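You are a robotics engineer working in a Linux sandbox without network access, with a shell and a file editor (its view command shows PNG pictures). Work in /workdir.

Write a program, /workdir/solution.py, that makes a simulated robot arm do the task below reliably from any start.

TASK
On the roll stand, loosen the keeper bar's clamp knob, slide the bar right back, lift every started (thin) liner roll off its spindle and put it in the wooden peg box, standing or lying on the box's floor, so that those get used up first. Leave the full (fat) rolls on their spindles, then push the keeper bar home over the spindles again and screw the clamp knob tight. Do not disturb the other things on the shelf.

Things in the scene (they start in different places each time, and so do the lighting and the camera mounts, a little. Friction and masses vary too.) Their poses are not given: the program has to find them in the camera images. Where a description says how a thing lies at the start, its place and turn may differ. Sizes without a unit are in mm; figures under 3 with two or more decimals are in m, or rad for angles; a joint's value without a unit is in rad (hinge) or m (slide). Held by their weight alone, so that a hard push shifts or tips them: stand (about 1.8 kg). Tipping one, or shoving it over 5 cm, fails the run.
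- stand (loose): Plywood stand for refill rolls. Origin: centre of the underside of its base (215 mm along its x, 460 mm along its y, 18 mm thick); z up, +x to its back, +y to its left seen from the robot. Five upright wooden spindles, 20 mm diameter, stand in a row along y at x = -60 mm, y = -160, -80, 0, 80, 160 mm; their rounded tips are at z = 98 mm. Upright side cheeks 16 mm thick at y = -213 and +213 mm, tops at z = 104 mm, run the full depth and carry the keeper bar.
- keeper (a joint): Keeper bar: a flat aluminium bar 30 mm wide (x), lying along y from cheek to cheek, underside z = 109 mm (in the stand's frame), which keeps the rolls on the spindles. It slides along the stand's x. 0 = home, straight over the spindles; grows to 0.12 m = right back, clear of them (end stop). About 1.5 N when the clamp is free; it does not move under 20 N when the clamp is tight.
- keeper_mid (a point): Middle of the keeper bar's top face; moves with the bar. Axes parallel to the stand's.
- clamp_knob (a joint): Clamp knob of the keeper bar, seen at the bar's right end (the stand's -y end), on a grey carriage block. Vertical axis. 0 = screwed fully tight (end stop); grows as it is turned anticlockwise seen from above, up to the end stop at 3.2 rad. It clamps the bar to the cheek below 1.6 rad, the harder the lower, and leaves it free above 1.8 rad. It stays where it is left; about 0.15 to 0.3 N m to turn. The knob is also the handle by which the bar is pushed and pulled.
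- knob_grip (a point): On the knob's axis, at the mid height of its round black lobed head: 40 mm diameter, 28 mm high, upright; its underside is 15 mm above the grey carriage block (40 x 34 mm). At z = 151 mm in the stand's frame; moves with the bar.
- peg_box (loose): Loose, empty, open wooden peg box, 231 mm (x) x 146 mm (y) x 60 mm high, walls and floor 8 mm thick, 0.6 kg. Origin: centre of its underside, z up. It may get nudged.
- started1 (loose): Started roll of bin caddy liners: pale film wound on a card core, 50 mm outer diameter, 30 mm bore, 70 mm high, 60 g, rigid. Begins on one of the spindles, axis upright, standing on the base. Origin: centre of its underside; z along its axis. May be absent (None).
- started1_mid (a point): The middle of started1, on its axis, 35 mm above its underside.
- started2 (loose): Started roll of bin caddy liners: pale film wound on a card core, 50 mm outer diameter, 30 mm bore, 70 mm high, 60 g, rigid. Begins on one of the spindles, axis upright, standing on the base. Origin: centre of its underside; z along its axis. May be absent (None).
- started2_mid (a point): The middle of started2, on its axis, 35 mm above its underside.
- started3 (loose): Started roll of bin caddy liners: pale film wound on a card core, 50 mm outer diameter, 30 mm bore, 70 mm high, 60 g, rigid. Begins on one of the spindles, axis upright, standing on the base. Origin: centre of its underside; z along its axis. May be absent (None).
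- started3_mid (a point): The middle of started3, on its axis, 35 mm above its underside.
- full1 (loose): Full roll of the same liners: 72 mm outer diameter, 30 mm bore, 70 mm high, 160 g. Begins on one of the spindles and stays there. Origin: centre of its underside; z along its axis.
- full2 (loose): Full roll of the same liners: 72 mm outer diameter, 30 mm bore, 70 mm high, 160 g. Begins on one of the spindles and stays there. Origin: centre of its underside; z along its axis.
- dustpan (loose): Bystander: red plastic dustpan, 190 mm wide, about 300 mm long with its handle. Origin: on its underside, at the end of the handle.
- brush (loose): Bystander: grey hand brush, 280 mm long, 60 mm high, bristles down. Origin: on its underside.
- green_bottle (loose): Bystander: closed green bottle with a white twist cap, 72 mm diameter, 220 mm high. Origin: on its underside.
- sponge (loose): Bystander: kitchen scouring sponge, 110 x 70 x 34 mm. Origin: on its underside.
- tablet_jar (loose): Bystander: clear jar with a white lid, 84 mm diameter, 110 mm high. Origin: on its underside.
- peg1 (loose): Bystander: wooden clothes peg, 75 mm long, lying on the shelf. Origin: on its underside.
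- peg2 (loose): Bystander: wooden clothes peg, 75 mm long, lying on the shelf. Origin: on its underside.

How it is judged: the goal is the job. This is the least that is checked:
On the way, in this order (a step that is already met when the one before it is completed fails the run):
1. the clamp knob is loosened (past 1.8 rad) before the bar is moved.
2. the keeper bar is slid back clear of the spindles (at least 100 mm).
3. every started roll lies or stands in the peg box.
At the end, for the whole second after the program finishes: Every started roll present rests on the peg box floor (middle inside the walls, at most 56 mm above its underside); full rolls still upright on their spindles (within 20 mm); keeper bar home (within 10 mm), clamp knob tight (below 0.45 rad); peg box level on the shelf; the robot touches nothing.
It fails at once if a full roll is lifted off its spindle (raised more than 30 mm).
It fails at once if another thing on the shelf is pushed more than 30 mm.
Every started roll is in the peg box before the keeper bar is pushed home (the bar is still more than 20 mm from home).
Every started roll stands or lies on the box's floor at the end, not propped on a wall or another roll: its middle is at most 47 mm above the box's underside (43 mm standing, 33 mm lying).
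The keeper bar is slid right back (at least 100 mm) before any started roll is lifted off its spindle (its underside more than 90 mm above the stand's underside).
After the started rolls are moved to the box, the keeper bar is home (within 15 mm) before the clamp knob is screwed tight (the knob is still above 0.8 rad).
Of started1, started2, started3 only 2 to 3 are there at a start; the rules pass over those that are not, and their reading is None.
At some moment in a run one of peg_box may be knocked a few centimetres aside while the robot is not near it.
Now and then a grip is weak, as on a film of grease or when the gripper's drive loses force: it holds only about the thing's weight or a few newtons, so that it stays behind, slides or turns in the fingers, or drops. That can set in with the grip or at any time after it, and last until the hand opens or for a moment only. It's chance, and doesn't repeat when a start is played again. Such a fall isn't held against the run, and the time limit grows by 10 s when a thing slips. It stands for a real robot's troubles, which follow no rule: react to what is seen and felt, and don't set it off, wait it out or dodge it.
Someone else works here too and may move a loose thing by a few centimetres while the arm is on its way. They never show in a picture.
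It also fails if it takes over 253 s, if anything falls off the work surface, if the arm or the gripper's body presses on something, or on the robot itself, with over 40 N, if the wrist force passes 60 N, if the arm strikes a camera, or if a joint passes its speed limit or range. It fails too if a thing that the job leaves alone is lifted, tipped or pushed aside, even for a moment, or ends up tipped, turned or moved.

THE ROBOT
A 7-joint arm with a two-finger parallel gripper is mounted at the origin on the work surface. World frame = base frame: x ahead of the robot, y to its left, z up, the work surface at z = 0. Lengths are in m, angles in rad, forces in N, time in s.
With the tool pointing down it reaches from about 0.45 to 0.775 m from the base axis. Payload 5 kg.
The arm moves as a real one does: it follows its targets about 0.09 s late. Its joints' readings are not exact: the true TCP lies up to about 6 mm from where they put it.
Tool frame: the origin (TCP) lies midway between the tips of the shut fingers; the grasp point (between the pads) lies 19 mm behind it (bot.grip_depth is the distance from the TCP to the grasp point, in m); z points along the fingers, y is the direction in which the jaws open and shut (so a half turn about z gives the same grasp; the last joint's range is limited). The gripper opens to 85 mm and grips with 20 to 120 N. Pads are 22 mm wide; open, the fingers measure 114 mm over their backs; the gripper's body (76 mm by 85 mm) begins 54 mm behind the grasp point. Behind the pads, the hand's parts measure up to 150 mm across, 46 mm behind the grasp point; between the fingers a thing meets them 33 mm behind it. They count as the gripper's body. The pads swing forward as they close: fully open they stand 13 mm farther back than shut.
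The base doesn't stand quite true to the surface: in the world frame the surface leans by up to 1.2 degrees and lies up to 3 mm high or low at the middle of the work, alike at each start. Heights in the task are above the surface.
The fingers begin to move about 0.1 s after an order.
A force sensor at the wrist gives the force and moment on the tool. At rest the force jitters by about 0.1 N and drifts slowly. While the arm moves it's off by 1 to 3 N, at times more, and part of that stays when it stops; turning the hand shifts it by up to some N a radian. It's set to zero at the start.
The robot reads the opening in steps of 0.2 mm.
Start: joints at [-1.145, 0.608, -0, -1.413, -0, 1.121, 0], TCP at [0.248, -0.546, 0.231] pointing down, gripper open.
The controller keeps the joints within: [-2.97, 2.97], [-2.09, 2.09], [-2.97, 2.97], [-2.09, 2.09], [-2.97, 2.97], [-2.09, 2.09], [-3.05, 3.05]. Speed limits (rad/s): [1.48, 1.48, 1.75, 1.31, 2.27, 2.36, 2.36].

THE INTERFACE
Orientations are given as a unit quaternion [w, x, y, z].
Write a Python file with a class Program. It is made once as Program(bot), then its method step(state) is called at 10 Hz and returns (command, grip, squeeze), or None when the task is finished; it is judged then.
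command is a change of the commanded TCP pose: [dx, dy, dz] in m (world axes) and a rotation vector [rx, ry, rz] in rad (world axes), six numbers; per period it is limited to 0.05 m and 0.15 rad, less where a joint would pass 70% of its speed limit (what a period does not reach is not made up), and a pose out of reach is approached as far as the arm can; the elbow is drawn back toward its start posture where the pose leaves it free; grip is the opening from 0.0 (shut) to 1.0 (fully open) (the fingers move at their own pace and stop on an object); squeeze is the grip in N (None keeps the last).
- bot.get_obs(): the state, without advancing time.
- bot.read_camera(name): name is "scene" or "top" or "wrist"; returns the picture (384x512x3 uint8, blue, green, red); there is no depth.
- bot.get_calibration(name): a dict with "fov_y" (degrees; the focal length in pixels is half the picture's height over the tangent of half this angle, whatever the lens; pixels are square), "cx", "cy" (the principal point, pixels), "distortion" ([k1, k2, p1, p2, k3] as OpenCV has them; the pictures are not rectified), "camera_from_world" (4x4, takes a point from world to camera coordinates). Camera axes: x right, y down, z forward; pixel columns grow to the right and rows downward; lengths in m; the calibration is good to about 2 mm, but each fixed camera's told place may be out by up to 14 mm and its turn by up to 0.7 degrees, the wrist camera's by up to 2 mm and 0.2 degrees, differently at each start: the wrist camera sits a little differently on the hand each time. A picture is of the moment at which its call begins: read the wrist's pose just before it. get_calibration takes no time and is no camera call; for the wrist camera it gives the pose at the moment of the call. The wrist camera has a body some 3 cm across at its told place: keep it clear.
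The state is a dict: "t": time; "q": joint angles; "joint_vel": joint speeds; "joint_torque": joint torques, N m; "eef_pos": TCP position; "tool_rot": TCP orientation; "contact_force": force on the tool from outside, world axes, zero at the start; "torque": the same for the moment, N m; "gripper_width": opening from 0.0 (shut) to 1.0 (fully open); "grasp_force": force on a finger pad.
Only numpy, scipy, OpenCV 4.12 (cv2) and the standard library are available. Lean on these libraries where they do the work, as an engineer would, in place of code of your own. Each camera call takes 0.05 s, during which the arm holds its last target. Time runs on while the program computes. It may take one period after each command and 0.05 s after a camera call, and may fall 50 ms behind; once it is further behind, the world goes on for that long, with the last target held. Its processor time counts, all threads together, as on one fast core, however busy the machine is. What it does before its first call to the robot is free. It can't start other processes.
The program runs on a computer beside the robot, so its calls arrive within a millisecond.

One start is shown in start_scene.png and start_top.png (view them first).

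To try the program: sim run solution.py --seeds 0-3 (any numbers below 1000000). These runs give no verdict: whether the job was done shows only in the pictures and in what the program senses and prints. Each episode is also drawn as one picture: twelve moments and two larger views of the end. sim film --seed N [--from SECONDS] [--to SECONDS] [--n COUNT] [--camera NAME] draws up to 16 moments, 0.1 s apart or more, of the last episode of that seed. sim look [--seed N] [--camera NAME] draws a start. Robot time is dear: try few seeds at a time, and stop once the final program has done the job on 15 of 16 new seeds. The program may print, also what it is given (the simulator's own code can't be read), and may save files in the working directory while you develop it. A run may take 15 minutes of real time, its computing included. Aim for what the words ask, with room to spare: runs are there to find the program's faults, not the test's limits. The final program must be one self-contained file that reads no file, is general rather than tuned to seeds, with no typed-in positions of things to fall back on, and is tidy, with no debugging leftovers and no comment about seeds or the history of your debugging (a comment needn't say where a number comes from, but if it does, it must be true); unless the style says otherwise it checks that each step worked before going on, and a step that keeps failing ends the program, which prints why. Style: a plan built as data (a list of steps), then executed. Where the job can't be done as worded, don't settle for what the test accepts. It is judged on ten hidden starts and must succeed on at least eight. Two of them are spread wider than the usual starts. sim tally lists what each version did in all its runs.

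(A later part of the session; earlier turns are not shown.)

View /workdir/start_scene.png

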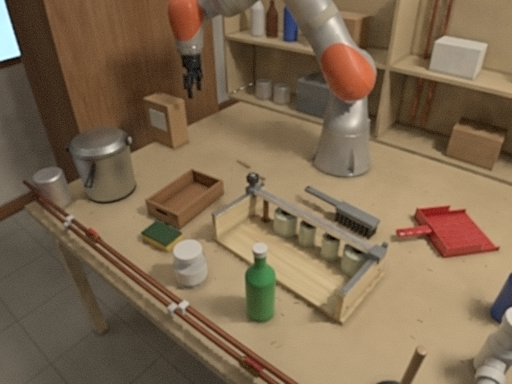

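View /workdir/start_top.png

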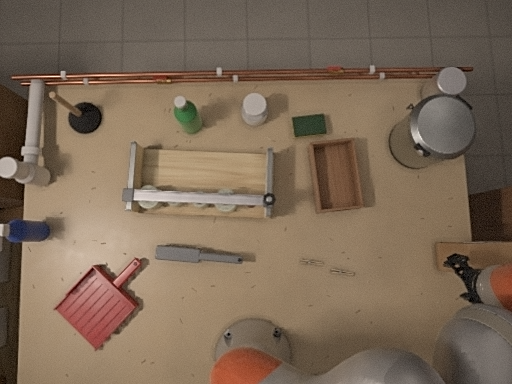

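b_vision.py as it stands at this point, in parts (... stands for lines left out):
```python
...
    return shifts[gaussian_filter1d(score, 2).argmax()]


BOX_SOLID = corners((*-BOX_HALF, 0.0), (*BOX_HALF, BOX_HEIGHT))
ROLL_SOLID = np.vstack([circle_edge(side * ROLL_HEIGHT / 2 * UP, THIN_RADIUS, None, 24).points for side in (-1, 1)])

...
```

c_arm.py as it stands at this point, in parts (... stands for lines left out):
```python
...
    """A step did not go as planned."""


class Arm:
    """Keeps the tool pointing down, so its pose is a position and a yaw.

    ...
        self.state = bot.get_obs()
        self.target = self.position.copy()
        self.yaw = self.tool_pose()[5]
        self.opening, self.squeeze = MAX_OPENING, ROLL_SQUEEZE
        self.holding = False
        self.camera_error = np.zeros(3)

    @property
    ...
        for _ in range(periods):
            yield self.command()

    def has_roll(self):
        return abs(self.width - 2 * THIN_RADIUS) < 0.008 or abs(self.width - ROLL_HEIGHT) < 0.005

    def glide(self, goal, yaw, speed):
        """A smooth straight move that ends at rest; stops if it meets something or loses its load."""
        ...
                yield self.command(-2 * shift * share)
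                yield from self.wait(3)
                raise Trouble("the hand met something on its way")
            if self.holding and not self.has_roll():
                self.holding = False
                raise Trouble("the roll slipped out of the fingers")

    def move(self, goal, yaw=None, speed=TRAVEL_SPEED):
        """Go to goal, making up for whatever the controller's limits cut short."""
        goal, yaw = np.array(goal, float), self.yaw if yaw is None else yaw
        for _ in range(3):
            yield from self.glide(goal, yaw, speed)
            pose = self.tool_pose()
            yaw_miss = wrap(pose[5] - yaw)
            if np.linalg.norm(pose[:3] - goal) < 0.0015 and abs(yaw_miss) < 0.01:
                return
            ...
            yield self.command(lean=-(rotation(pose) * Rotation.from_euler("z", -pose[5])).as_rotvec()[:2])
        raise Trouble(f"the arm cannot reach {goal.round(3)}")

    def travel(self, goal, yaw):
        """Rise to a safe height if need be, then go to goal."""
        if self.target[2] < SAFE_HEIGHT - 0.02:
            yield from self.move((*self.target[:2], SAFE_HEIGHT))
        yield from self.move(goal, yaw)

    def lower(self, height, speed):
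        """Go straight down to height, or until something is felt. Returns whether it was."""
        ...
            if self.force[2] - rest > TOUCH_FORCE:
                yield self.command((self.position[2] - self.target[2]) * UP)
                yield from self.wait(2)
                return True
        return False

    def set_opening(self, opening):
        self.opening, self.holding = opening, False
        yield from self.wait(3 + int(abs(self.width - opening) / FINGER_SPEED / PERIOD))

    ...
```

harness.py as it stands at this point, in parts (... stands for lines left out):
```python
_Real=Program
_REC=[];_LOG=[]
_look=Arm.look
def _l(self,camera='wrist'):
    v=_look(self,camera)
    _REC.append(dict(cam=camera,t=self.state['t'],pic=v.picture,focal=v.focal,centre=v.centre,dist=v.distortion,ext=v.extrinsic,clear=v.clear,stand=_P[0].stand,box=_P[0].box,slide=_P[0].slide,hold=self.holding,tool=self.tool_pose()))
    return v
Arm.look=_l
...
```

```bash
cd /workdir; python3 - <<'E'
s=open('a_head.py').read()
s=s.replace("from scipy.spatial.transform","from scipy.spatial import ConvexHull\nfrom scipy.spatial.transform")
s=s.replace("THIN_RADIUS, FAT_RADIUS, ROLL_HEIGHT = 0.025, 0.036, 0.070","THIN_RADIUS, FAT_RADIUS, BORE_RADIUS, ROLL_HEIGHT = 0.025, 0.036, 0.0147, 0.070")
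s=s.replace("SPINDLE_X, SPINDLE_YS = -0.060, (-0.160, -0.080, 0.0, 0.080, 0.160)","SPINDLE_X, SPINDLE_YS = -0.060, (-0.160, -0.080, 0.0, 0.080, 0.160)\nSPINDLE_RADIUS, SPINDLE_TOP = 0.010, 0.098")
s=s.replace("TRAVEL_SPEED, TURN_SPEED, KNOB_SPEED, FINGER_SPEED = 0.22, 1.2, 0.7, 0.14\nSAFE_HEIGHT = 0.22",
"TRAVEL_SPEED, APPROACH_SPEED, TOUCH_SPEED, FINGER_SPEED = 0.25, 0.05, 0.006, 0.14\nTURN_SPEED, KNOB_SPEED, KNOB_END_SPEED = 1.2, 0.7, 0.15\nSAFE_HEIGHT = 0.215\nREACH = (0.43, 0.77)")
s=s.replace("MIN_SQUEEZE, ROLL_SQUEEZE, KNOB_SQUEEZE = 20.0, 25.0, 60.0","LIGHT_SQUEEZE, KNOB_SQUEEZE = 20.0, 55.0")
s=s.replace("SLACK_TORQUE, STOP_TORQUE = 0.06, 0.7","SLACK_TORQUE, STOP_TORQUE = 0.06, 0.65")
s=s.replace("BOX_HALF = np","KNOB_TRAVEL = 3.2  # rad\nBOX_HALF = np")
s=s.replace("MAX_TRIES = 4","""# Where the rolls go in the box (x, y) if there is room: a zigzag leaves space for the fingers.
SLOTS = np.array([(-0.046, 0.025), (0.046, 0.025), (0.0, -0.025)])
AMPLE_GAP, LEAST_GAP = 0.012, 0.003

MAX_TRIES = 4""")
s=s.replace("RED = (0.0","DARK = (-0.1, -0.1, -0.1)\nRED = (0.0")
s=s.replace('''    return np.array(np.meshgrid(*zip(low, high))).reshape(3, -1).T
''','''    return lattice(*zip(low, high))


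def lattice(xs, ys, zs):
    return np.array(np.meshgrid(xs, ys, zs), float).reshape(3, -1).T


def cylinder(radius, bottom, top, centre=(0.0, 0.0)):
    rim = radius * np.array([heading(a) for a in np.linspace(0, 2 * np.pi, 24, endpoint=False)])
    return np.vstack([rim + (*centre, bottom), rim + (*centre, top)])


def clearance(points, solids):
    """Least gap between points (..., n, 3) coming down from above and convex solids (point clouds)."""
    gaps = np.full(points.shape[:-2], np.inf)
    for solid in solids:
        sides = ConvexHull(solid[:, :2]).equations.astype(np.float32)
        beside = (points[..., :2].astype(np.float32) @ sides[:, :2].T + sides[:, 2]).max(axis=-1)
        gaps = np.minimum(gaps, np.maximum(beside, points[..., 2] - solid[:, 2].max()).min(axis=-1))
    return gaps


def in_reach(points):
    radius = np.linalg.norm(points[..., :2], axis=-1)
    return (REACH[0] < radius) & (radius < REACH[1])


BOX_SOLID = corners((*-BOX_HALF, 0.0), (*BOX_HALF, BOX_HEIGHT))
ROLL_SOLID = cylinder(THIN_RADIUS, -ROLL_HEIGHT / 2, ROLL_HEIGHT / 2)  # a roll's pose is that of its middle


def box_walls(box):
    inner = BOX_HALF - BOX_WALL
    return [to_world(box, corners((*side * low, 0.0), (*side * BOX_HALF, BOX_HEIGHT)))
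            for side in (-1, 1) for low in (np.array([inner[0], -BOX_HALF[1]]), np.array([-BOX_HALF[0], inner[1]]))]


def keeper_solids(stand, slide):
    """The metal on top of the stand: bar, carriages, rails and knob."""
    x = SPINDLE_X + slide
    parts = [corners((x - BAR_HALF, -CHEEK_Y, RAIL_TOP), (x + BAR_HALF, CHEEK_Y, BAR_TOP)),
             cylinder(KNOB_RADIUS, BAR_TOP, KNOB_TOP, (x, -CHEEK_Y))]
    for y in (-CHEEK_Y, CHEEK_Y):
        parts.append(corners((x - 0.020, y - 0.017, 0.1), (x + 0.020, y + 0.017, 0.122)))
        parts.append(corners((-BASE_HALF[0], y - CHEEK_HALF, 0.1), (BASE_HALF[0], y + CHEEK_HALF, RAIL_END_TOP)))
    return [to_world(stand, part) for part in parts]


def hand_points(opening):
    """Points on the outside of the hand, from the TCP, with z up and the jaws along y."""
    half = opening / 2
    parts = [lattice(np.linspace(-0.038, 0.038, 5), np.linspace(-0.043, 0.043, 5), [0.073]),
             lattice(CAMERA_OFFSET + np.array([-0.018, 0.018]), [-0.026, 0.009], [0.125])]
    for side in (-1, 1):
        parts.append(lattice([-0.011, 0.0, 0.011], side * np.array([half, half + 0.0145]), [0.003]))
        parts.append(lattice([-0.018, 0.0, 0.018], side * np.array([half + 0.010, half + 0.022]), [0.045]))
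        parts.append(lattice([-0.020, 0.0, 0.020], side * np.array([0.052, 0.063, 0.075]), [0.065]))
    return np.vstack(parts)


def roll_axis(roll):
    return rotation(roll).apply(UP)
''')
s=s.replace('''        self.clear = np.ones(picture.shape[:2], np.uint8)
        for solid in hidden:
            cv2.fillConvexPoly(self.clear, self.outline(solid), 0)
''','''        self.clear = np.ones(picture.shape[:2], bool)
''').replace("def __init__(self, picture, calibration, hidden=()):","def __init__(self, picture, calibration):")
s=s.replace('''    def outline(self, points):
        return cv2.convexHull(np.round(self.project(points)).astype(np.int32))
''','''    def on_plane(self, pixel, height):
        matrix = np.array([[self.focal, 0, self.centre[0]], [0, self.focal, self.centre[1]], [0, 0, 1]])
        ideal = cv2.undistortPoints(np.array([[pixel]], float), matrix, self.distortion).ravel()
        ray = self.extrinsic[:3, :3].T @ (*ideal, 1.0)
        return self.position + ray * (height - self.position[2]) / ray[2]

    def cover(self, solids, margin=0):
        """Mask of the pixels that convex solids (point clouds) cover, grown by margin pixels."""
        mask = np.zeros(self.clear.shape, np.uint8)
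        for solid in solids:
            cv2.fillConvexPoly(mask, cv2.convexHull(np.round(self.project(solid)).astype(np.int32)), 1)
        return cv2.dilate(mask, np.ones((2 * margin + 1,) * 2, np.uint8)) > 0

    def without(self, solids, margin=0):
        """The same view with the solids masked out."""
        other = copy(self)
        other.clear = self.clear & ~self.cover(solids, margin)
        return other
''').replace("NaN where the hand is in the way","NaN where it is masked out").replace("and a mask of what the hand hides","and a mask of the pixels to use")
s=s.replace("from collections import namedtuple\n","from collections import namedtuple\nfrom copy import copy\n")
open('a_head.py','w').write(s)

s=open('b_vision.py').read()
s=s[:s.index("BOX_SOLID = corners")]+'''def fit_box(views, guess, span):
    """The box's pose near guess, whose lean it keeps, and the share of its outline that was found."""
    near, _ = search(views[0], rectangle_edges(BOX_HALF, BOX_HEIGHT, RED), guess, span, 0.4, 0.003)
    return refine(views, lambda view, pose: [silhouette_edge(view, pose, BOX_SOLID, RED)],
                  near, (0.01, 0.01, 0.002, FIXED, FIXED, 0.05))


def end_edges(radius):
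    """The top end of an upright roll: its rim and its bore."""
    return [circle_edge(ROLL_HEIGHT / 2 * UP, radius, FILM), circle_edge(ROLL_HEIGHT / 2 * UP, BORE_RADIUS, DARK, 18)]


def fit_upright(views, guess, span, radius=THIN_RADIUS):
    edges = end_edges(radius)
    near, _ = search(views[0], edges, guess, span, 0.0, 0.0015)
    return refine(views, lambda *_: edges, near, (0.01, 0.01, 0.002, FIXED, FIXED, FIXED), (3, 2))


def roll_outline(view, pose):
    return [silhouette_edge(view, pose, ROLL_SOLID, FILM, 0.004)]


def fit_loose_roll(views, floor, span):
    """The pose of a started roll within span of the point floor, however it lies; None if there is none."""
    roll, support = fit_upright(views, np.r_[floor + ROLL_HEIGHT / 2 * UP, 0, 0, 0], span)
    dbg('  upright',roll,support)
    if support > 0.75:
        return roll
    fits = []
    for lift in (0.0, 0.035, 0.07):
        guess = np.r_[floor + (THIN_RADIUS + lift) * UP, 0, 0, 0]
        near, _ = search(views[0], rectangle_edges((ROLL_HEIGHT / 2, THIN_RADIUS - 0.002), 0.0, FILM),
                         guess, span, np.pi / 2, 0.002)
        near[4] = np.pi / 2
        fits.append(refine(views, roll_outline, near, (0.01, 0.01, 0.02, FIXED, 0.3, 0.2), (8, 5, 3, 2)))
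        dbg('  lying',*fits[-1])
        if fits[-1][1] > 0.85:
            break
    roll, support = max(fits, key=lambda fit: fit[1])
    return roll if support > 0.55 else None


def new_pale_spots(before, now):
    """Pixel centres of the patches that have turned as pale as a roll, largest first."""
    film = now.channel(FILM)
    pale = (film - before.channel(FILM) > 0.06) & (film > np.nanmedian(film) + 0.05)
    pale = cv2.morphologyEx(pale.astype(np.uint8), cv2.MORPH_OPEN, np.ones((3, 3), np.uint8))
    _, _, stats, centres = cv2.connectedComponentsWithStats(pale)
    areas = stats[1:, cv2.CC_STAT_AREA]
    return [centres[1 + i] for i in np.argsort(-areas) if 30 < areas[i] < 900]


'''
open('b_vision.py','w').write(s)
s=open('a_head.py').read()
s=s.replace("ROUGH = (","FIXED = 1e-5\nROUGH = (").replace("# How far the stand's pose may be from its guess: at first sight, and later.\nFIXED = 1e-5\n","FIXED = 1e-5  # the spread given to a pose entry that a fit must leave alone\n# How far the stand's pose may be from its guess: at first sight, and later.\n")
open('a_head.py','w').write(s)

s=open('c_arm.py').read()
s=s.replace("MAX_OPENING, ROLL_SQUEEZE","MAX_OPENING, LIGHT_SQUEEZE").replace("MIN_SQUEEZE","LIGHT_SQUEEZE")
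s=s.replace("        self.holding = False\n        self.camera_error","        self.load = None\n        self.camera_error")
s=s.replace('''    def has_roll(self):
        return abs(self.width - 2 * THIN_RADIUS) < 0.008 or abs(self.width - ROLL_HEIGHT) < 0.005
''','''    def check_load(self):
        if self.load and self.width < self.load.width - 0.008:
            self.load = None
            raise Trouble("the roll slipped out of the fingers")
''')
s=s.replace('''            if self.holding and not self.has_roll():
                self.holding = False
                raise Trouble("the roll slipped out of the fingers")
''','''            self.check_load()
''')
s=s.replace('''                return True
        return False''','''                return True
            self.check_load()
        return False''')
s=s.replace("self.opening, self.holding = opening, False","self.opening, self.load = opening, None")
s=s[:s.index("    def look(")]+'''    def look(self, camera="wrist", mask_hand=True):
        calibration = dict(self.bot.get_calibration(camera))
        if camera != "wrist":
            return View(self.bot.read_camera(camera), calibration)
        pose = self.tool_pose()
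        extrinsic = np.array(calibration["camera_from_world"])
        extrinsic[:3, 3] += extrinsic[:3, :3] @ rotation(pose).apply(self.camera_error)
        view = View(self.bot.read_camera(camera), {**calibration, "camera_from_world": extrinsic})
        return view.without([to_world(pose, part) for part in self.parts_in_view()], 5) if mask_hand else view

    def parts_in_view(self):
        """Boxes round the palm and the fingers, and the held roll."""
        inner = self.width / 2 - 0.003
        parts = [corners((-0.04, -0.09, 0.07), (0.015, 0.09, 0.09))]
        for side in (-1, 1):
            parts.append(corners((-0.04, side * inner, 0.0), (0.012, side * (inner + 0.025), 0.05)))
            parts.append(corners((-0.04, side * inner, 0.04), (0.016, side * 0.09, 0.08)))
        return parts + [self.load.solid] if self.load else parts


'''
s=s.replace('''class Arm:''','''# A held roll: its points from the TCP (z up), its size between the pads, and whether it is upright.
Load = namedtuple("Load", "solid width upright")


class Arm:''')
open('c_arm.py','w').write(s)
E
cat > d_prog.py <<'E'
# --------------------------------------------------------------------------
# The job
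# --------------------------------------------------------------------------

# Actions and checks are generator functions that take args and raise Trouble when
# something is wrong. A step without a check of its own is checked inside its action.
Step = namedtuple("Step", "name action check args", defaults=(None, ()))
Grasp = namedtuple("Grasp", "position yaw width")

LOOSEN, TIGHTEN = 1, -1


class Program:
    def __init__(self, bot):
        self.arm = Arm(bot)
        self.grip_depth = bot.grip_depth
        self.home = self.arm.tool_pose()
        self.first_top = None
        self.stand = self.box = None
        self.slide = 0.0
        self.sizes = {}  # spindle index -> radius of the roll it held at first, or None
        self.taken = set()  # spindles that have lost their started roll
        self.in_box = []  # poses of the rolls last seen in or on the box, in its frame
        self.commands = self.execute(self.make_plan())

    def step(self, state):
        self.arm.state = state
        return next(self.commands, None)

    def make_plan(self):
        return [
            Step("find the stand and the box", self.find_things),
            Step("calibrate the wrist camera on the knob", self.calibrate_camera),
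            Step("loosen the knob", self.turn_knob, args=(LOOSEN,)),
            Step("slide the bar back", self.slide_bar, self.check_bar, (BAR_TRAVEL,)),
            Step("tell the started rolls from the full ones", self.sort_rolls),
            *(Step(f"box any started roll of spindle {index + 1}", self.stow_roll, self.check_stowed, (index,))
              for index in range(len(SPINDLE_YS))),
            Step("push the bar home", self.slide_bar, self.check_bar, (0.0,)),
            Step("tighten the knob", self.turn_knob, args=(TIGHTEN,)),
            Step("see that the bar stayed home", self.check_bar, args=(0.0,)),
        ]

    def execute(self, plan):
        for step in plan:
            for _ in range(MAX_TRIES):
                try:
                    yield from step.action(*step.args)
                    if step.check:
                        yield from step.check(*step.args)
                    self.say(f"done: {step.name}")
                    break
                except Trouble as trouble:
                    reason = str(trouble)
                    self.say(f"trouble: {reason}")
                    yield from self.back_off()
            else:
                self.say(f"STOPPED: could not {step.name}: {reason}")
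                return
        self.say("the job is done")

    def say(self, text):
        print(f"{self.arm.state['t']:5.1f} s  {text}")

    def back_off(self):
        """Let go of anything but a roll, and rise clear."""
        arm = self.arm
        if not arm.load:
            yield from arm.set_opening(min(MAX_OPENING, max(arm.width + 0.010, 0.06)))
        rise = max(SAFE_HEIGHT - arm.target[2], 0.0)
        periods = int(rise / 0.012) + 1
        for _ in range(periods):
            yield arm.command(rise / periods * UP)
        yield from arm.wait(3)

    # ---- finding things ----

    def look_down_on(self, pose, spot, height):
        """A wrist picture with the camera straight above spot (x, y in pose's frame)."""
        arm, yaw = self.arm, pose[5] + SIDEWAYS
        yield from arm.rise()
        if not arm.load:
            arm.opening = MAX_OPENING
        yield from arm.move(to_world(pose, (*spot, height)) - CAMERA_OFFSET * heading(yaw), yaw)
        return arm.look()

    def find_things(self):
        yield from self.arm.move(self.home[:3], self.home[5])
        self.first_top = top = self.arm.look("top")
        ahead = np.array([0.55, 0, 0, 0, 0, 0])
        self.stand, stand_score = search(top, stand_edges(0.0), ahead, (0.2, 0.45), 0.7, 0.004)
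        self.box, box_score = search(top, rectangle_edges(BOX_HALF, BOX_HEIGHT, RED), ahead, (0.25, 0.55),
                                     np.pi / 2, 0.004)
        dbg('top',self.stand,stand_score,self.box,box_score)
        if min(stand_score, box_score) < 0.35:
            raise Trouble("the top camera does not show both the stand and the box")
        yield from self.arm.move(self.arm.target + 0.05 * UP)
        yield from self.measure_stand((0.2, 0.03, -0.15), ROUGH)
        lean = rotation(self.stand) * Rotation.from_euler("z", self.box[5] - self.stand[5])
        self.box[2:] = self.surface_at(self.box)[2], *lean.as_euler("xyz")

    def surface_at(self, point):
        """The point of the shelf, or of the stand's base, below point."""
        local = to_local(self.stand, point[:3])
        return to_world(self.stand, (*local[:2], BASE_TOP if np.all(np.abs(local[:2]) < BASE_HALF) else 0.0))

    def measure_stand(self, stations=(-0.15,), sigma=KNOWN):
        """Update the stand's pose and the bar's place from pictures above the stations (stand y)."""
        views = []
        for y in stations:
            views.append((yield from self.look_down_on(self.stand, (0.0, y), 0.28)))
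        edges = stand_edges(self.slide)
        guess, _ = search(views[-1], edges, self.stand, (0.14, 0.06), 0.15, 0.003)
        stand, support = refine(views, lambda *_: edges, guess, sigma)
        if support < 0.45:
            raise Trouble("the stand is not where it was")
        shift = rail_end_shift(views, stand)
        self.stand = np.r_[to_world(stand, (shift, 0, 0)), stand[3:]]
        self.slide -= shift
        dbg('stand',self.stand,support,self.slide)

    def sight_knob(self, yaw):
        """Hover over the knob at yaw and return where its top is seen."""
        guess = np.r_[to_world(self.stand, (SPINDLE_X + self.slide, -CHEEK_Y, KNOB_TOP)), 0, 0, 0]
        yield from self.arm.rise()
        yield from self.arm.move(guess[:3] + 0.05 * UP, yaw)
        return (yield from self.find_cap(guess))

    def find_cap(self, guess):
        view = self.arm.look(mask_hand=False)
        near, _ = search(view, cap_edges(), guess, 0.012, 0.0, 0.001)
        cap, support = refine([view], lambda *_: cap_edges(), near, (0.01, 0.01) + (FIXED,) * 4, (3, 2))
        dbg('cap',cap[:3],cap[:3]-guess[:3],support)
        if support < 0.75:
            yield from self.measure_stand()
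            raise Trouble("the knob is not where it was")
        return cap

    def calibrate_camera(self):
        """Seen with the hand turned half round, the knob moves by twice the camera's error."""
        yaw = self.stand[5] + SIDEWAYS
        opposite = yield from self.sight_knob(yaw + np.pi)
        seen = yield from self.sight_knob(yaw)
        error = Rotation.from_euler("z", -yaw).apply((seen - opposite)[:3]) / 2
        if np.linalg.norm(error) > 0.009:
            raise Trouble("the two sights of the knob disagree")
        self.arm.camera_error += error
        dbg('camerr',error)

    # ---- the knob and the bar ----

    def grip_knob(self, yaw):
        """Returns the force to keep on the hand: a light press that steadies the stand."""
        arm = self.arm
        cap = yield from self.sight_knob(yaw)
        arm.opening = 0.065
        yield from arm.move(cap[:3] + 0.008 * UP)
        if np.linalg.norm((yield from self.find_cap(cap)) - cap) > 0.005:
            raise Trouble("the knob has moved")
        if (yield from arm.lower(cap[2] + KNOB_MID - KNOB_TOP - self.grip_depth + 0.002, APPROACH_SPEED)):
            raise Trouble("the fingers met something beside the knob")
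        rest = yield from arm.close_on(2 * KNOB_RADIUS, KNOB_SQUEEZE)
        return rest + STEADYING_FORCE * UP

    def release_knob(self):
        yield from self.arm.set_opening(0.06)
        yield from self.arm.rise()

    def turn_knob(self, direction):
        """Turn the knob until its end stop is felt."""
        arm = self.arm
        rest = yield from self.grip_knob(self.stand[5] - direction * 1.7)
        start, rest_torque, slack = arm.yaw, arm.state["torque"][2], 0
        while (resistance := direction * (rest_torque - arm.state["torque"][2])) < STOP_TORQUE:
            turned = abs(arm.yaw - start)
            slack = slack + 1 if resistance < SLACK_TORQUE else 0
            if slack > 8:
                raise Trouble("the knob slips in the fingers")
            if turned > KNOB_TRAVEL + 0.3:
                raise Trouble("the knob's end stop was not felt")
            speed = KNOB_SPEED if turned < KNOB_TRAVEL - 0.3 else KNOB_END_SPEED
            yield arm.command(arm.give_way(rest), direction * speed * PERIOD)
        dbg('turned',arm.yaw-start)
        yield arm.command(turn=-direction * 0.03)
        yield from self.release_knob()

    def slide_bar(self, goal):
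        """Slide the bar by its knob until it meets the end stop at goal."""
        arm = self.arm
        rest = yield from self.grip_knob(self.stand[5])
        way = rotation(self.stand).apply((np.sign(goal - BAR_TRAVEL / 2), 0.0, 0.0))
        start, distance, strained = arm.target.copy(), abs(goal - self.slide) + 0.001, 0
        self.slide = goal
        while (left := distance - (arm.target - start) @ way) > 0:
            ease = arm.give_way(rest)
            speed = np.clip(min(2.0 * (left - 0.004), 0.01 + 3.0 * (distance - left)), TOUCH_SPEED, APPROACH_SPEED)
            yield arm.command(ease - way * (ease @ way) + way * speed * PERIOD)
            strained = strained + 1 if (rest - arm.force) @ way > SLIDE_FORCE else 0
            if strained > (0 if left < 0.008 else 2) or arm.width < 2 * KNOB_RADIUS - 0.008:
                break
        dbg('slid',left,strained)
        yield from arm.wait(1)
        yield from self.release_knob()

    def check_bar(self, goal):
        yield from self.measure_stand()
        if abs(self.slide - goal) > 0.005:
            raise Trouble(f"the bar stands {self.slide * 1000:.0f} mm from home")

    # ---- the rolls on the stand ----

    def seat(self, index):
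        """The pose of a roll that stands squarely on a spindle."""
        return np.r_[to_world(self.stand, (SPINDLE_X, SPINDLE_YS[index], BASE_TOP + ROLL_HEIGHT / 2)), 0, 0, 0]

    def see_spindle(self, index):
        """The radius and the pose of the roll on a spindle, or (None, None)."""
        view = yield from self.look_down_on(self.stand, (SPINDLE_X, SPINDLE_YS[index]), SAFE_HEIGHT)
        fits = {radius: fit_upright([view], self.seat(index), 0.012, radius) for radius in (THIN_RADIUS, FAT_RADIUS)}
        radius = max(fits, key=lambda key: fits[key][1])
        roll, support = fits[radius]
        dbg('spindle',index,radius,[round(float(f[1]),2) for f in fits.values()],(roll-self.seat(index))[:3])
        return (radius, roll) if support > 0.7 else (None, None)

    def sort_rolls(self):
        for index in reversed(range(len(SPINDLE_YS))):
            self.sizes[index], _ = yield from self.see_spindle(index)
        radii = list(self.sizes.values())
        if radii.count(FAT_RADIUS) != 2 or radii.count(THIN_RADIUS) < 2:
            yield from self.measure_stand()
            raise Trouble("the rolls seen do not add up")

    def stand_solids(self):
        """What stands up from the stand's base: the keeper, and each spindle or its roll."""
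        solids = keeper_solids(self.stand, self.slide)
        for index, y in enumerate(SPINDLE_YS):
            solids.append(to_world(self.stand, cylinder(SPINDLE_RADIUS, BASE_TOP, SPINDLE_TOP, (SPINDLE_X, y))))
            if self.sizes[index] and index not in self.taken:
                solids.append(to_world(self.seat(index), cylinder(self.sizes[index], -ROLL_HEIGHT / 2, ROLL_HEIGHT / 2)))
        return solids

    def stow_roll(self, index):
        """Bring a spindle's started roll to the box, from wherever it now is."""
        if self.sizes[index] != THIN_RADIUS:
            return
        if not self.arm.load:
            radius, roll = yield from self.see_spindle(index)
            self.taken.add(index)
            if radius == THIN_RADIUS:
                yield from self.pick_from_spindle(roll)
            else:
                yield from self.survey_box()
                if self.all_boxed():
                    return
                yield from self.pick_stray()
        yield from self.put_in_box()

    def check_stowed(self, index):
        if self.sizes[index] == THIN_RADIUS:
            yield from self.survey_box()
            if not self.all_boxed():
                raise Trouble("a started roll does not rest on the box's floor")

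    def upright_grip(self, roll):
        """The TCP for gripping an upright roll near its top, with the palm clear of a spindle's tip."""
        return roll[:3] + (ROLL_HEIGHT / 2 - 0.012 - self.grip_depth) * UP

    def pick_from_spindle(self, roll):
        grasp = Grasp(self.upright_grip(roll), self.stand[5] + SIDEWAYS, 2 * THIN_RADIUS)
        self.arm.opening = 0.075
        yield from self.arm.move(roll[:3] + (ROLL_HEIGHT / 2 + 0.022) * UP, grasp.yaw)
        again, support = fit_upright([self.arm.look()], roll, 0.012)
        dbg('again',(again-roll)[:3],support)
        if support < 0.5 or np.linalg.norm((again - roll)[:2]) > 0.005:
            yield from self.measure_stand()
            raise Trouble("the roll is not where it was")
        yield from self.take(roll, grasp)

    def take(self, roll, grasp):
        """From straight above: go down, grip the roll and lift it."""
        arm = self.arm
        if (yield from arm.lower(grasp.position[2], APPROACH_SPEED)):
            raise Trouble("the fingers met something beside the roll")
        yield from arm.close_on(grasp.width, LIGHT_SQUEEZE)
        solid = to_local(np.r_[grasp.position, 0, 0, grasp.yaw], to_world(roll, ROLL_SOLID))
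        arm.load = Load(solid, arm.width, abs(roll_axis(roll)[2]) > 0.95)
        yield from arm.move((*arm.target[:2], SAFE_HEIGHT), speed=0.18)

    # ---- the box ----

    def boxed_solids(self):
        return [to_world(self.box, to_world(roll, ROLL_SOLID)) for roll in self.in_box]

    @staticmethod
    def rests_in_box(roll):
        """Whether a roll (pose in the box's frame) stands or lies flat on the floor."""
        upright = abs(roll_axis(roll)[2])
        height = BOX_WALL + (ROLL_HEIGHT / 2 if upright > 0.7 else THIN_RADIUS)
        inside = np.all(np.abs(roll[:2]) < BOX_HALF - BOX_WALL - THIN_RADIUS + 0.006)
        return inside and roll[2] < height + 0.009 and (upright > 0.985 or upright < 0.25)

    def all_boxed(self):
        return sum(map(self.rests_in_box, self.in_box)) >= len(self.taken)

    def survey_box(self):
        """Measure the box and the rolls in it."""
        for _ in range(2):
            views = []
            for x in (-0.03, 0.03):
                views.append((yield from self.look_down_on(self.box, (x, 0.0), 0.26)))
            box, support = fit_box(views, self.box, 0.09)
            dbg('box',box,support)
            if support < 0.6:
                raise Trouble("the box is not where it was")
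            moved, self.box = np.linalg.norm((box - self.box)[:2]), box
            if moved < 0.02:
                break
        self.in_box = []
        while len(self.in_box) < len(self.taken) - bool(self.arm.load):
            free = [view.without(self.boxed_solids(), 1) for view in views]
            roll = fit_loose_roll(free, to_world(box, BOX_WALL * UP), (0.10, 0.07))
            if roll is None:
                break
            self.in_box.append(np.r_[to_local(box, roll[:3]), (rotation(box).inv() * rotation(roll)).as_euler("xyz")])
        dbg('inbox',np.array(self.in_box))

    def track_box(self):
        """Measure the box from where the hand is. Returns how far it has moved."""
        view = self.arm.look().without(self.boxed_solids())
        box, support = fit_box([view], self.box, 0.09)
        dbg('track',box,support)
        if support < 0.6:
            yield from self.survey_box()
            return np.inf
        moved = np.linalg.norm(to_world(box, BOX_SOLID) - to_world(self.box, BOX_SOLID), axis=1).max()
        self.box = box
        if moved > 0.012 and self.in_box:
            yield from self.survey_box()
        return moved

    def feel_sag(self):
        """See how far an upright roll has slid in the fingers. Returns how unsure its height still is."""
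        arm = self.arm
        if not arm.load.upright:
            return 0.012
        view, pose = arm.look(mask_hand=False), arm.tool_pose()
        bore = end_edges(THIN_RADIUS)[1:]
        middle = to_world(pose, arm.load.solid.mean(axis=0))
        near, _ = max((search(view, bore, np.r_[middle - sag * UP, 0, 0, 0], 0.003, 0.0, 0.001)
                       for sag in np.arange(-0.005, 0.03, 0.005)), key=lambda fit: fit[1])
        roll, support = refine([view], lambda *_: bore, near, (0.001, 0.001, 0.005) + (FIXED,) * 3)
        dbg('sag',to_local(pose,roll[:3])-arm.load.solid.mean(axis=0),support,arm.state['grasp_force'])
        if support < 0.6:
            return 0.03
        sag = middle[2] - roll[2]
        if sag > 0.004:
            arm.load = arm.load._replace(solid=arm.load.solid - sag * UP)
        return 0.006

    def choose_place(self):
        """The TCP and yaw at which the held roll is on the box's floor with the most room round it."""
        load = self.arm.load
        points = np.vstack([load.solid, hand_points(load.width + RELEASE_GAP)])
        spots = lattice(np.arange(-0.080, 0.081, 0.004), np.arange(-0.040, 0.041, 0.004),
                        [BOX_WALL - load.solid[:, 2].min()])
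        off_slot = np.linalg.norm(spots[:, None, :2] - SLOTS, axis=-1) + 0.002 * np.arange(len(SLOTS))
        tcps = to_world(self.box, spots)
        obstacles = box_walls(self.box) + self.boxed_solids() + keeper_solids(self.stand, self.slide)
        for yaw in (self.box[5] + SIDEWAYS, self.box[5]):
            gaps = clearance(tcps[:, None] + Rotation.from_euler("z", yaw).apply(points), obstacles)
            gaps[~in_reach(tcps)] = -1.0
            best = np.argmax(np.minimum(gaps, AMPLE_GAP) - 0.05 * off_slot.min(axis=1))
            dbg('place',spots[best],gaps[best])
            if gaps[best] > LEAST_GAP:
                return tcps[best], yaw
        raise Trouble("there is no room in the box")

    def put_in_box(self):
        """The box may be moved at any time, so it is measured again from just above it."""
        arm = self.arm
        yield from arm.move(to_world(self.box, (0.0, 0.02, SAFE_HEIGHT)), self.box[5] + SIDEWAYS)
        yield from self.track_box()
        self.feel_sag()
        for _ in range(MAX_TRIES):
            place, yaw = self.choose_place()
            above = max([BOX_HEIGHT] + [to_local(self.box, solid)[:, 2].max() for solid in self.boxed_solids()])
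            hover = place + (above + 0.008) * UP
            if np.linalg.norm((hover - arm.target)[:2]) > 0.1:
                yield from arm.rise()
            yield from arm.move(hover, self.box[5] + SIDEWAYS)
            if (yield from self.track_box()) < 0.005:
                break
        else:
            raise Trouble("the box keeps moving")
        yield from arm.move(hover, yaw)
        doubt = self.feel_sag()
        floor = to_world(self.box, (*to_local(self.box, place)[:2], BOX_WALL - arm.load.solid[:, 2].min()))[2]
        if (yield from arm.lower(floor + doubt, APPROACH_SPEED)) and arm.position[2] > floor + 0.035:
            raise Trouble("the roll met something above the box's floor")
        felt = yield from arm.lower(floor - 0.004, TOUCH_SPEED)
        dbg('placed',felt,arm.position[2]-floor)
        yield from arm.set_opening(min(arm.load.width + RELEASE_GAP, MAX_OPENING))
        yield from arm.rise()

    # ---- a roll that was dropped ----

    def stray_hints(self):
        """Places where the top camera shows something new and pale, with the arm parked out of its way."""
        arm = self.arm
        yield from arm.rise()
        yield from arm.move(self.home[:3] + 0.03 * UP, self.home[5])
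        yield from arm.wait(5)
        top = arm.look("top")
        seen, _ = search(top, stand_edges(self.slide), self.stand, 0.04, 0.03, 0.003)
        error = (seen - self.stand)[:3]
        known = self.stand_solids() + self.boxed_solids()
        spots = new_pale_spots(self.first_top, top.without([solid + error for solid in known], 1))
        places = [top.on_plane(spot, self.stand[2] + 0.04) - error for spot in spots]
        dbg('hints',places)
        return [place for place in places if REACH[0] - 0.05 < np.linalg.norm(place[:2]) < REACH[1] + 0.05][:3]

    def see_stray(self, hint):
        """Two pictures from above hint, and the roll in them (or None)."""
        floor = self.surface_at(hint)
        frame = np.r_[floor, 0, 0, np.arctan2(floor[1], floor[0]) - SIDEWAYS]
        views = []
        for y in (0.0, -0.04):
            view = yield from self.look_down_on(frame, (y, 0.0), 0.26)
            views.append(view.without(self.stand_solids() + self.boxed_solids(), 1))
        return views[0], fit_loose_roll(views, floor, 0.04)

    def pick_stray(self):
        """Pick up a roll that is propped in the box or has fallen elsewhere."""
        propped = [roll for roll in self.in_box if not self.rests_in_box(roll)]
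        self.in_box = [roll for roll in self.in_box if self.rests_in_box(roll)]
        hints = [to_world(self.box, roll[:3]) for roll in propped] or (yield from self.stray_hints())
        for hint in hints:
            view, roll = yield from self.see_stray(hint)
            if roll is not None:
                break
        else:
            raise Trouble("the dropped roll is nowhere to be seen within reach")
        grasp = self.choose_grasp(roll, view)
        arm = self.arm
        yield from arm.move((*grasp.position[:2], SAFE_HEIGHT + 0.02), grasp.yaw)
        yield from arm.move((*grasp.position[:2], to_world(roll, ROLL_SOLID)[:, 2].max() + 0.02))
        _, support = refine([arm.look().without(self.stand_solids() + self.boxed_solids())], roll_outline, roll,
                            (0.002, 0.002, 0.002, FIXED, FIXED, FIXED), (6, 4))
        dbg('still',support)
        if support < 0.3:
            raise Trouble("the dropped roll has moved")
        yield from arm.set_opening(min(grasp.width + GRASP_GAP, MAX_OPENING))
        yield from self.take(roll, grasp)

    def choose_grasp(self, roll, view):
        """The grasp from above that keeps the hand clearest of the known things and of the clutter in view."""
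        axis = roll_axis(roll)
        if abs(axis[2]) > 0.8:
            grasps = [Grasp(self.upright_grip(roll), yaw, 2 * THIN_RADIUS) for yaw in np.arange(0, 2 * np.pi, 0.15)]
            costs = np.zeros(len(grasps))
        else:
            along = np.arctan2(axis[1], axis[0])
            centre = roll[:3] + (0.004 - self.grip_depth) * UP
            options = [(shift * axis, turn, 2 * THIN_RADIUS, abs(shift) * 0.2)
                       for shift in (0.0, -0.01, 0.01, -0.02, 0.02) for turn in (0.0, np.pi)]
            if abs(axis[2]) < 0.25:
                options += [(shift * heading(along + np.pi / 2), turn, ROLL_HEIGHT, 0.005)
                            for shift in (-0.014, 0.014) for turn in (-np.pi / 2, np.pi / 2)]
            grasps = [Grasp(centre + shift, along + turn, width) for shift, turn, width, _ in options]
            costs = np.array([option[3] for option in options])
        film = view.without([to_world(roll, ROLL_SOLID)], 6).channel(FILM)
        clutter = (film > np.nanmedian(film) + 0.12) | (view.channel(RED) > np.nanmedian(view.channel(RED)) + 0.45)
        obstacles = self.stand_solids() + box_walls(self.box) + self.boxed_solids()
        azimuth = np.arctan2(roll[1], roll[0])
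        best, best_merit = None, -np.inf
        for grasp, cost in zip(grasps, costs):
            turn = wrap(grasp.yaw - azimuth)
            hand = to_world(np.r_[grasp.position, 0, 0, grasp.yaw], hand_points(min(grasp.width + GRASP_GAP, MAX_OPENING)))
            gap = clearance(hand, obstacles)
            hits = cv2.remap(clutter.astype(np.uint8), view.project(hand)[None].astype(np.float32), None, cv2.INTER_NEAREST)[0]
            tips = hand[:, 2] < grasp.position[2] + 0.05
            merit = min(gap, AMPLE_GAP) - cost - 0.03 * hits.mean() - 0.0005 * abs(turn)
            dbg('  grasp',grasp.position,turn,grasp.width,gap,hits.mean(),hits[tips].any())
            if (gap > LEAST_GAP and not hits[tips].any() and abs(turn) < 2.7 and in_reach(grasp.position)
                    and merit > best_merit):
                best, best_merit = grasp._replace(yaw=azimuth + turn), merit
        if best is None:
            raise Trouble("the dropped roll lies where the hand cannot get at it")
        return best
E
python3 - <<'E'
s=open('/workdir/c_arm.py').read()
s=s.replace('''    def travel(self, goal, yaw):
        """Rise to a safe height if need be, then go to goal."""
        if self.target[2] < SAFE_HEIGHT - 0.02:
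            yield from self.move((*self.target[:2], SAFE_HEIGHT))
        yield from self.move(goal, yaw)
''','''    def rise(self):
        """Go straight up to the height for travelling, if well below it."""
        if self.target[2] < SAFE_HEIGHT - 0.02:
            yield from self.move((*self.target[:2], SAFE_HEIGHT))
''').replace('''        for _ in range(3):
            yield from self.glide(goal, yaw, speed)
            pose''','''        for _ in range(3):
            if np.linalg.norm(goal - self.target) > 1e-4 or yaw != self.yaw:
                yield from self.glide(goal, yaw, speed)
            pose''').replace("yaw != self.yaw","abs(yaw - self.yaw) > 1e-3")
open('/workdir/c_arm.py','w').write(s)
s=open('/workdir/a_head.py').read()
s=s.replace("AMPLE_GAP, LEAST_GAP = 0.012, 0.003","AMPLE_GAP, LEAST_GAP = 0.012, 0.003  # room wanted, and room needed, round the hand and its load\nGRASP_GAP, RELEASE_GAP = 0.018, 0.010  # how much wider than a roll the fingers open")
open('/workdir/a_head.py','w').write(s)
s=open('/workdir/harness.py').read()
s=s.replace("def _l(self,camera='wrist'):\n    v=_look(self,camera)","def _l(self,camera='wrist',mask_hand=True):\n    v=_look(self,camera,mask_hand)").replace("hold=self.holding","hold=bool(self.load)")
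open('/workdir/harness.py','w').write(s)
E
sh mk.sh; sim run dev.py --seeds 3-4
```

```text
seed 3: ran (122.7 s, 1.6 s of it while the program computed)
  peaks (forces smoothed over 0.04 s; joint_speed as a share of its limit): {'wrist_N': 22.91, 'joint_speed': 0.54}; upsets: ['peg_box knocked at 35.1 s']
  printed:
          . top [0.618  0.22   0.     0.     0.     0.0636] 0.6972 [ 0.426  -0.304   0.      0.      0.     -0.1683] 0.6266
          . stand [ 0.6185  0.2297  0.0038  0.0134 -0.0072  0.0615] 0.9108 -0.002
     11.5 s  done: find the stand and the box
          . cap [0.5698 0.0079 0.1664] [ 0.0011 -0.0031  0.    ] 1.0
          . cap [0.5698 0.0132 0.1664] [0.0011 0.0021 0.    ] 1.0
          . camerr [-0.0026  0.0002  0.    ]
     20.6 s  done: calibrate the wrist camera on the knob
          . cap [0.5699 0.0105 0.1664] [ 0.0012 -0.0005  0.    ] 1.0
          . cap [0.5699 0.0107 0.1664] [0.     0.0003 0.    ] 1.0
          . turned 3.15
     31.3 s  done: loosen the knob
          . cap [0.5702 0.0108 0.1664] [ 0.0015 -0.0002 -0.    ] 1.0
          . cap [0.57   0.0106 0.1664] [-0.0002 -0.0002 -0.    ] 1.0
          . slid 0.0027 1
          . stand [ 0.6189  0.2276  0.0038  0.0134 -0.0072  0.0581] 0.7638 0.121
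     44.3 s  done: slide the bar back
          . spindle 4 0.036 [0.3, 0.93] [-0.0035  0.0002  0.0008]
          . spindle 3 0.036 [0.28, 0.94] [-0.0022 -0.0007  0.0003]
          . spindle 2 0.025 [0.91, 0.35] [-0.0012 -0.0008 -0.0004]
          . spindle 1 0.025 [0.93, 0.44] [ 0.0002 -0.002  -0.0005]
          . spindle 0 0.036 [0.2, 0.26] [ 0.0008 -0.0011 -0.0001]
     50.6 s  done: tell the started rolls from the full ones
     50.6 s  done: box any started roll of spindle 1
          . spindle 1 0.025 [0.93, 0.43] [ 0.0002 -0.002  -0.0003]
          . again [0.0005 0.0014 0.0008] 0.9444
          . track [ 0.3848 -0.2956 -0.0031  0.0147 -0.0039 -0.1858] 0.9907
          . sag [-0.0005 -0.      0.0037] 0.8 20.8177
          . place [-0.048   0.024   0.0473] 0.0153
          . track [ 0.3848 -0.2956 -0.0031  0.0147 -0.0039 -0.1866] 1.0
          . sag [-0.0005 -0.0001  0.0036] 0.8 20.8261
          . placed True -0.0039
          . box [ 0.3841 -0.2954 -0.0023  0.0147 -0.0039 -0.1846] 0.9901
          .   upright [ 0.3413 -0.263   0.0409 -0.     -0.      0.    ] 0.8704
          . inbox [[-0.0478  0.0246  0.043  -0.0137  0.0066  0.1845]]
     68.7 s  done: box any started roll of spindle 2
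          . spindle 2 0.025 [0.93, 0.39] [-0.0012 -0.0009 -0.0003]
          . again [0.0004 0.0018 0.0003] 0.8704
          . track [ 0.3848 -0.2954 -0.0021  0.0147 -0.0039 -0.1844] 1.0
          . sag [-0.0007  0.      0.0035] 0.85 20.8927
          . place [0.044  0.024  0.0473] 0.015
          . track [ 0.3852 -0.2953 -0.0026  0.0147 -0.0039 -0.1847] 1.0
          . sag [-0.0007  0.0001  0.0036] 0.85 20.8999
          . placed True -0.0032
          . box [ 0.3841 -0.2955 -0.0024  0.0147 -0.0039 -0.1858] 0.9702
          .   upright [ 0.3412 -0.263   0.0407 -0.     -0.      0.    ] 0.8611
          .   upright [ 0.4314 -0.2797  0.0408 -0.      0.      0.    ] 0.9444
          . inbox [[-0.0479  0.0247  0.043  -0.0137  0.0066  0.1857]
     [ 0.0437  0.0249  0.0427 -0.0137  0.0066  0.1857]]
     90.6 s  done: box any started roll of spindle 3
     90.6 s  done: box any started roll of spindle 4
     90.6 s  done: box any started roll of spindle 5
          . cap [0.6898 0.0181 0.1673] [-0.0013  0.0018 -0.    ] 1.0
          . cap [0.6896 0.0178 0.1673] [-0.0003 -0.0003  0.    ] 1.0
          . slid -0.0005 0
          . stand [ 0.6179  0.2274  0.0038  0.0134 -0.0072  0.0556] 0.8707 -0.0015
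    104.6 s  done: push the bar home
          . cap [0.5685 0.0105 0.1665] [0.0012 0.0015 0.    ] 1.0
          . cap [0.5688 0.0104 0.1665] [ 0.0003 -0.0002  0.    ] 1.0
          . turned -3.225
    119.7 s  done: tighten the knob
          . stand [ 0.6174  0.2273  0.0038  0.0134 -0.0072  0.0557] 0.9252 -0.001
    121.1 s  done: see that the bar stayed home
    121.1 s  the job is done
    d/r_17992249206.pkl
seed 4: ran (126.31 s, 2.96 s of it while the program computed)
  peaks (forces smoothed over 0.04 s; joint_speed as a share of its limit): {'wrist_N': 23.21, 'joint_speed': 0.6}
  printed:
          . top [ 0.626   0.144   0.      0.      0.     -0.1273] 0.6724 [ 0.402  -0.268   0.      0.      0.      0.2244] 0.6603
          . stand [ 0.6336  0.1467  0.0001  0.0159 -0.0064 -0.0978] 0.9079 -0.0015
     11.1 s  done: find the stand and the box
          . cap [ 0.5506 -0.0651  0.1623] [ 0.0003 -0.0034  0.    ] 1.0
          . cap [ 0.5514 -0.0601  0.1623] [0.0012 0.0017 0.    ] 1.0
          . camerr [-0.0026  0.0002  0.    ]
     20.1 s  done: calibrate the wrist camera on the knob
          . cap [ 0.5509 -0.0626  0.1623] [ 0.0007 -0.0009  0.    ] 1.0
          . cap [ 0.5512 -0.0623  0.1623] [0.0002 0.0003 0.    ] 1.0
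          . turned 3.18
     31.1 s  done: loosen the knob
          . cap [ 0.5515 -0.0626  0.1623] [ 0.0013 -0.0009 -0.    ] 1.0
          . cap [ 0.5514 -0.0628  0.1623] [-0.0002 -0.0002 -0.    ] 1.0
          . slid 0.002 1
          . stand [ 0.6317  0.1451  0.0001  0.0159 -0.0064 -0.0918] 0.746 0.1215
     44.3 s  done: slide the bar back
          . spindle 4 0.025 [1.0, 0.41] [ 0.0002 -0.0004 -0.0004]
          . spindle 3 0.036 [0.31, 0.94] [ 0.0013 -0.0004  0.0002]
          . spindle 2 0.036 [0.33, 0.98] [-0.0003 -0.0006 -0.0006]
          . spindle 1 0.025 [0.94, 0.41] [ 0.0013 -0.0012 -0.0009]
          . spindle 0 0.025 [0.26, 0.24] [ 0.0036 -0.0008 -0.0006]
     50.6 s  done: tell the started rolls from the full ones
     50.6 s  done: box any started roll of spindle 1
          . spindle 1 0.025 [0.96, 0.39] [ 0.0013 -0.0012 -0.0009]
          . again [0.0007 0.0011 0.0019] 0.9815
          . track [ 0.4129 -0.2805 -0.014   0.013  -0.0111  0.2565] 0.8125
          . sag [0.0005 0.0013 0.0064] 0.6 20.8507
          . place [-0.048   0.024   0.0473] 0.0148
          . track [ 0.413  -0.2807 -0.0141  0.013  -0.0111  0.2524] 1.0
          . sag [0.0004 0.0005 0.0059] 0.55 20.8597
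          . placed True 0.0044
          . box [ 0.4124 -0.2821 -0.0207  0.013  -0.0111  0.257 ] 0.8311
          .   upright [ 0.356  -0.2686  0.0258  0.      0.     -0.    ] 0.7407
          .   lying [ 0.3395 -0.2656  0.009  -0.      1.1939  0.0134] 0.4189
          .   lying [ 0.337  -0.2661  0.055   0.      0.9484 -0.1358] 0.5203
          .   lying [ 0.3358 -0.2673  0.0588  0.      1.1104 -0.0791] 0.473
          . inbox []
     70.4 s  trouble: a started roll does not rest on the box's floor
          . spindle 1 0.025 [0.31, 0.22] [ 0.0034 -0.0018 -0.0004]
          . box [ 0.4132 -0.2818 -0.0226  0.013  -0.0111  0.2566] 0.8344
          .   upright [ 0.3557 -0.2684  0.024   0.      0.      0.    ] 0.6481
          .   lying [ 0.3392 -0.2644  0.0094  0.      1.1379 -0.0477] 0.3784
          .   lying [ 0.3351 -0.2668  0.0548  0.      1.1143 -0.0855] 0.4662
          .   lying [ 0.3399 -0.2688  0.06    0.      1.6569  0.0332] 0.5448
          . inbox []
          . hints [array([ 0.3559, -0.2612,  0.0401]), array([ 0.1878, -0.7049,  0.0401]), array([ 0.2806, -0.6802,  0.0401])]
          .   upright [ 0.3589 -0.2687  0.0292 -0.     -0.      0.    ] 0.8426
          .   grasp [ 0.3589 -0.2687  0.0335] 0.6427 0.05 -0.0024 0.0 False
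          .   grasp [ 0.3589 -0.2687  0.0335] 0.7927 0.05 0.0005 0.0 False
          .   grasp [ 0.3589 -0.2687  0.0335] 0.9427 0.05 0.0014 0.0 False
          .   grasp [ 0.3589 -0.2687  0.0335] 1.0927 0.05 -0.001 0.0 False
          .   grasp [ 0.3589 -0.2687  0.0335] 1.2427 0.05 -0.0031 0.0 False
          .   grasp [ 0.3589 -0.2687  0.0335] 1.3927 0.05 -0.0031 0.0 False
          .   grasp [ 0.3589 -0.2687  0.0335] 1.5427 0.05 -0.0011 0.0 False
          .   grasp [ 0.3589 -0.2687  0.0335] 1.6927 0.05 -0.0031 0.0 False
          .   grasp [ 0.3589 -0.2687  0.0335] 1.8427 0.05 0.0004 0.0 False
          .   grasp [ 0.3589 -0.2687  0.0335] 1.9927 0.05 0.0057 0.0 False
          .   grasp [ 0.3589 -0.2687  0.0335] 2.1427 0.05 0.0088 0.0 False
          .   grasp [ 0.3589 -0.2687  0.0335] 2.2927 0.05 0.0086 0.0 False
          .   grasp [ 0.3589 -0.2687  0.0335] 2.4427 0.05 0.0095 0.0 False
          .   grasp [ 0.3589 -0.2687  0.0335] 2.5927 0.05 0.0088 0.0 False
          .   grasp [ 0.3589 -0.2687  0.0335] 2.7427 0.05 0.0086 0.0 False
          .   grasp [ 0.3589 -0.2687  0.0335] 2.8927 0.05 0.0078 0.0 False
          .   grasp [ 0.3589 -0.2687  0.0335] 3.0427 0.05 0.0022 0.0 False
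          .   grasp [ 0.3589 -0.2687  0.0335] -3.0905 0.05 -0.0026 0.0 False
          .   grasp [ 0.3589 -0.2687  0.0335] -2.9405 0.05 -0.0023 0.0 False
          .   grasp [ 0.3589 -0.2687  0.0335] -2.7905 0.05 -0.0031 0.0 False
          .   grasp [ 0.3589 -0.2687  0.0335] -2.6405 0.05 -0.0027 0.0 False
          .   grasp [ 0.3589 -0.2687  0.0335] -2.4905 0.05 -0.0022 0.0 False
          .   grasp [ 0.3589 -0.2687  0.0335] -2.3405 0.05 0.0007 0.0 False
          .   grasp [ 0.3589 -0.2687  0.0335] -2.1905 0.05 0.0013 0.0 False
          .   grasp [ 0.3589 -0.2687  0.0335] -2.0405 0.05 -0.0012 0.0 False
          .   grasp [ 0.3589 -0.2687  0.0335] -1.8905 0.05 -0.0031 0.0 False
          .   grasp [ 0.3589 -0.2687  0.0335] -1.7405 0.05 -0.0031 0.0 False
          .   grasp [ 0.3589 -0.2687  0.0335] -1.5905 0.05 -0.0013 0.0 False
          .   grasp [ 0.3589 -0.2687  0.0335] -1.4405 0.05 -0.0031 0.0 False
          .   grasp [ 0.3589 -0.2687  0.0335] -1.2905 0.05 0.0006 0.0 False
          .   grasp [ 0.3589 -0.2687  0.0335] -1.1405 0.05 0.006 0.0 False
          .   grasp [ 0.3589 -0.2687  0.0335] -0.9905 0.05 0.0088 0.0 False
          .   grasp [ 0.3589 -0.2687  0.0335] -0.8405 0.05 0.0086 0.0 False
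          .   grasp [ 0.3589 -0.2687  0.0335] -0.6905 0.05 0.0096 0.0 False
          .   grasp [ 0.3589 -0.2687  0.0335] -0.5405 0.05 0.0088 0.0 False
          .   grasp [ 0.3589 -0.2687  0.0335] -0.3905 0.05 0.0086 0.0 False
          .   grasp [ 0.3589 -0.2687  0.0335] -0.2405 0.05 0.0075 0.0 False
          .   grasp [ 0.3589 -0.2687  0.0335] -0.0905 0.05 0.0019 0.0 False
          .   grasp [ 0.3589 -0.2687  0.0335] 0.0595 0.05 -0.0028 0.0 False
          .   grasp [ 0.3589 -0.2687  0.0335] 0.2095 0.05 -0.0021 0.0 False
          .   grasp [ 0.3589 -0.2687  0.0335] 0.3595 0.05 -0.0031 0.0 False
          .   grasp [ 0.3589 -0.2687  0.0335] 0.5095 0.05 -0.0029 0.0 False
          . still 0.8108
          . track [ 0.4078 -0.2823 -0.0254  0.013  -0.0111  0.2539] 0.9524
          . sag [-0.0007 -0.0026  0.0056] 0.45 20.7943
          . place [-0.048   0.024   0.0473] 0.0148
          . track [ 0.4041 -0.2849 -0.0253  0.013  -0.0111  0.2547] 0.7424
          . sag [-0.0009 -0.0028  0.0049] 0.45 20.8056
          . placed True 0.012
          . box [ 0.4093 -0.2833 -0.0234  0.013  -0.0111  0.257 ] 0.8311
          .   upright [ 0.3512 -0.2718  0.0233  0.      0.      0.    ] 0.6296
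          .   lying [ 0.3453 -0.2583  0.0076 -0.      1.7939 -1.3037] 0.5172
          .   lying [ 0.3321 -0.2686  0.0538  0.      0.9907 -0.1718] 0.5203
          .   lying [ 0.3379 -0.2721  0.0658  0.      1.7075 -0.0401] 0.4897
          . inbox []
    102.5 s  trouble: a started roll does not rest on the box's floor
          . spindle 1 0.025 [0.3, 0.24] [ 0.0035 -0.0018 -0.0004]
          . box [ 0.4132 -0.282  -0.022   0.013  -0.0111  0.2568] 0.8642
          .   upright [ 0.3513 -0.2717  0.0247  0.      0.      0.    ] 0.6389
          .   lying [ 0.3347 -0.2651 -0.0042  0.      1.2482 -0.1106] 0.4392
          .   lying [ 0.3326 -0.2688  0.0551  0.      0.9902 -0.1577] 0.6351
          .   lying [ 0.3377 -0.2723  0.0666  0.      1.7369 -0.0138] 0.4483
          . inbox [[-0.0737  0.0343  0.0776 -0.0301  0.9949 -0.4398]]
    113.2 s  trouble: the arm cannot reach [ 0.282 -0.226  0.251]
          . spindle 1 0.025 [0.26, 0.17] [ 0.0037 -0.0018 -0.0004]
          . box [ 0.413  -0.282  -0.0225  0.013  -0.0111  0.2563] 0.8576
          .   upright [ 0.3511 -0.2718  0.0241  0.      0.     -0.    ] 0.6296
          .   lying [ 0.3338 -0.2689  0.0264 -0.      1.1754 -0.0518] 0.4459
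          .   lying [ 0.3325 -0.2687  0.0554  0.      0.9774 -0.1643] 0.5878
          .   lying [ 0.3421 -0.2711  0.0617  0.      1.6148 -0.0882] 0.5135
          . inbox [[-0.0737  0.0342  0.0782 -0.0296  0.982  -0.4452]]
    124.3 s  trouble: the arm cannot reach [ 0.282 -0.226  0.251]
    125.0 s  STOPPED: could not box any started roll of spindle 2: the arm cannot reach [ 0.282 -0.226  0.251]
    d/r_17992249207.pkl
seed 3 drawn, picture: /workdir/pics/film_5_3.png
seed 4 drawn, picture: /workdir/pics/film_5_4.png
2 run
```

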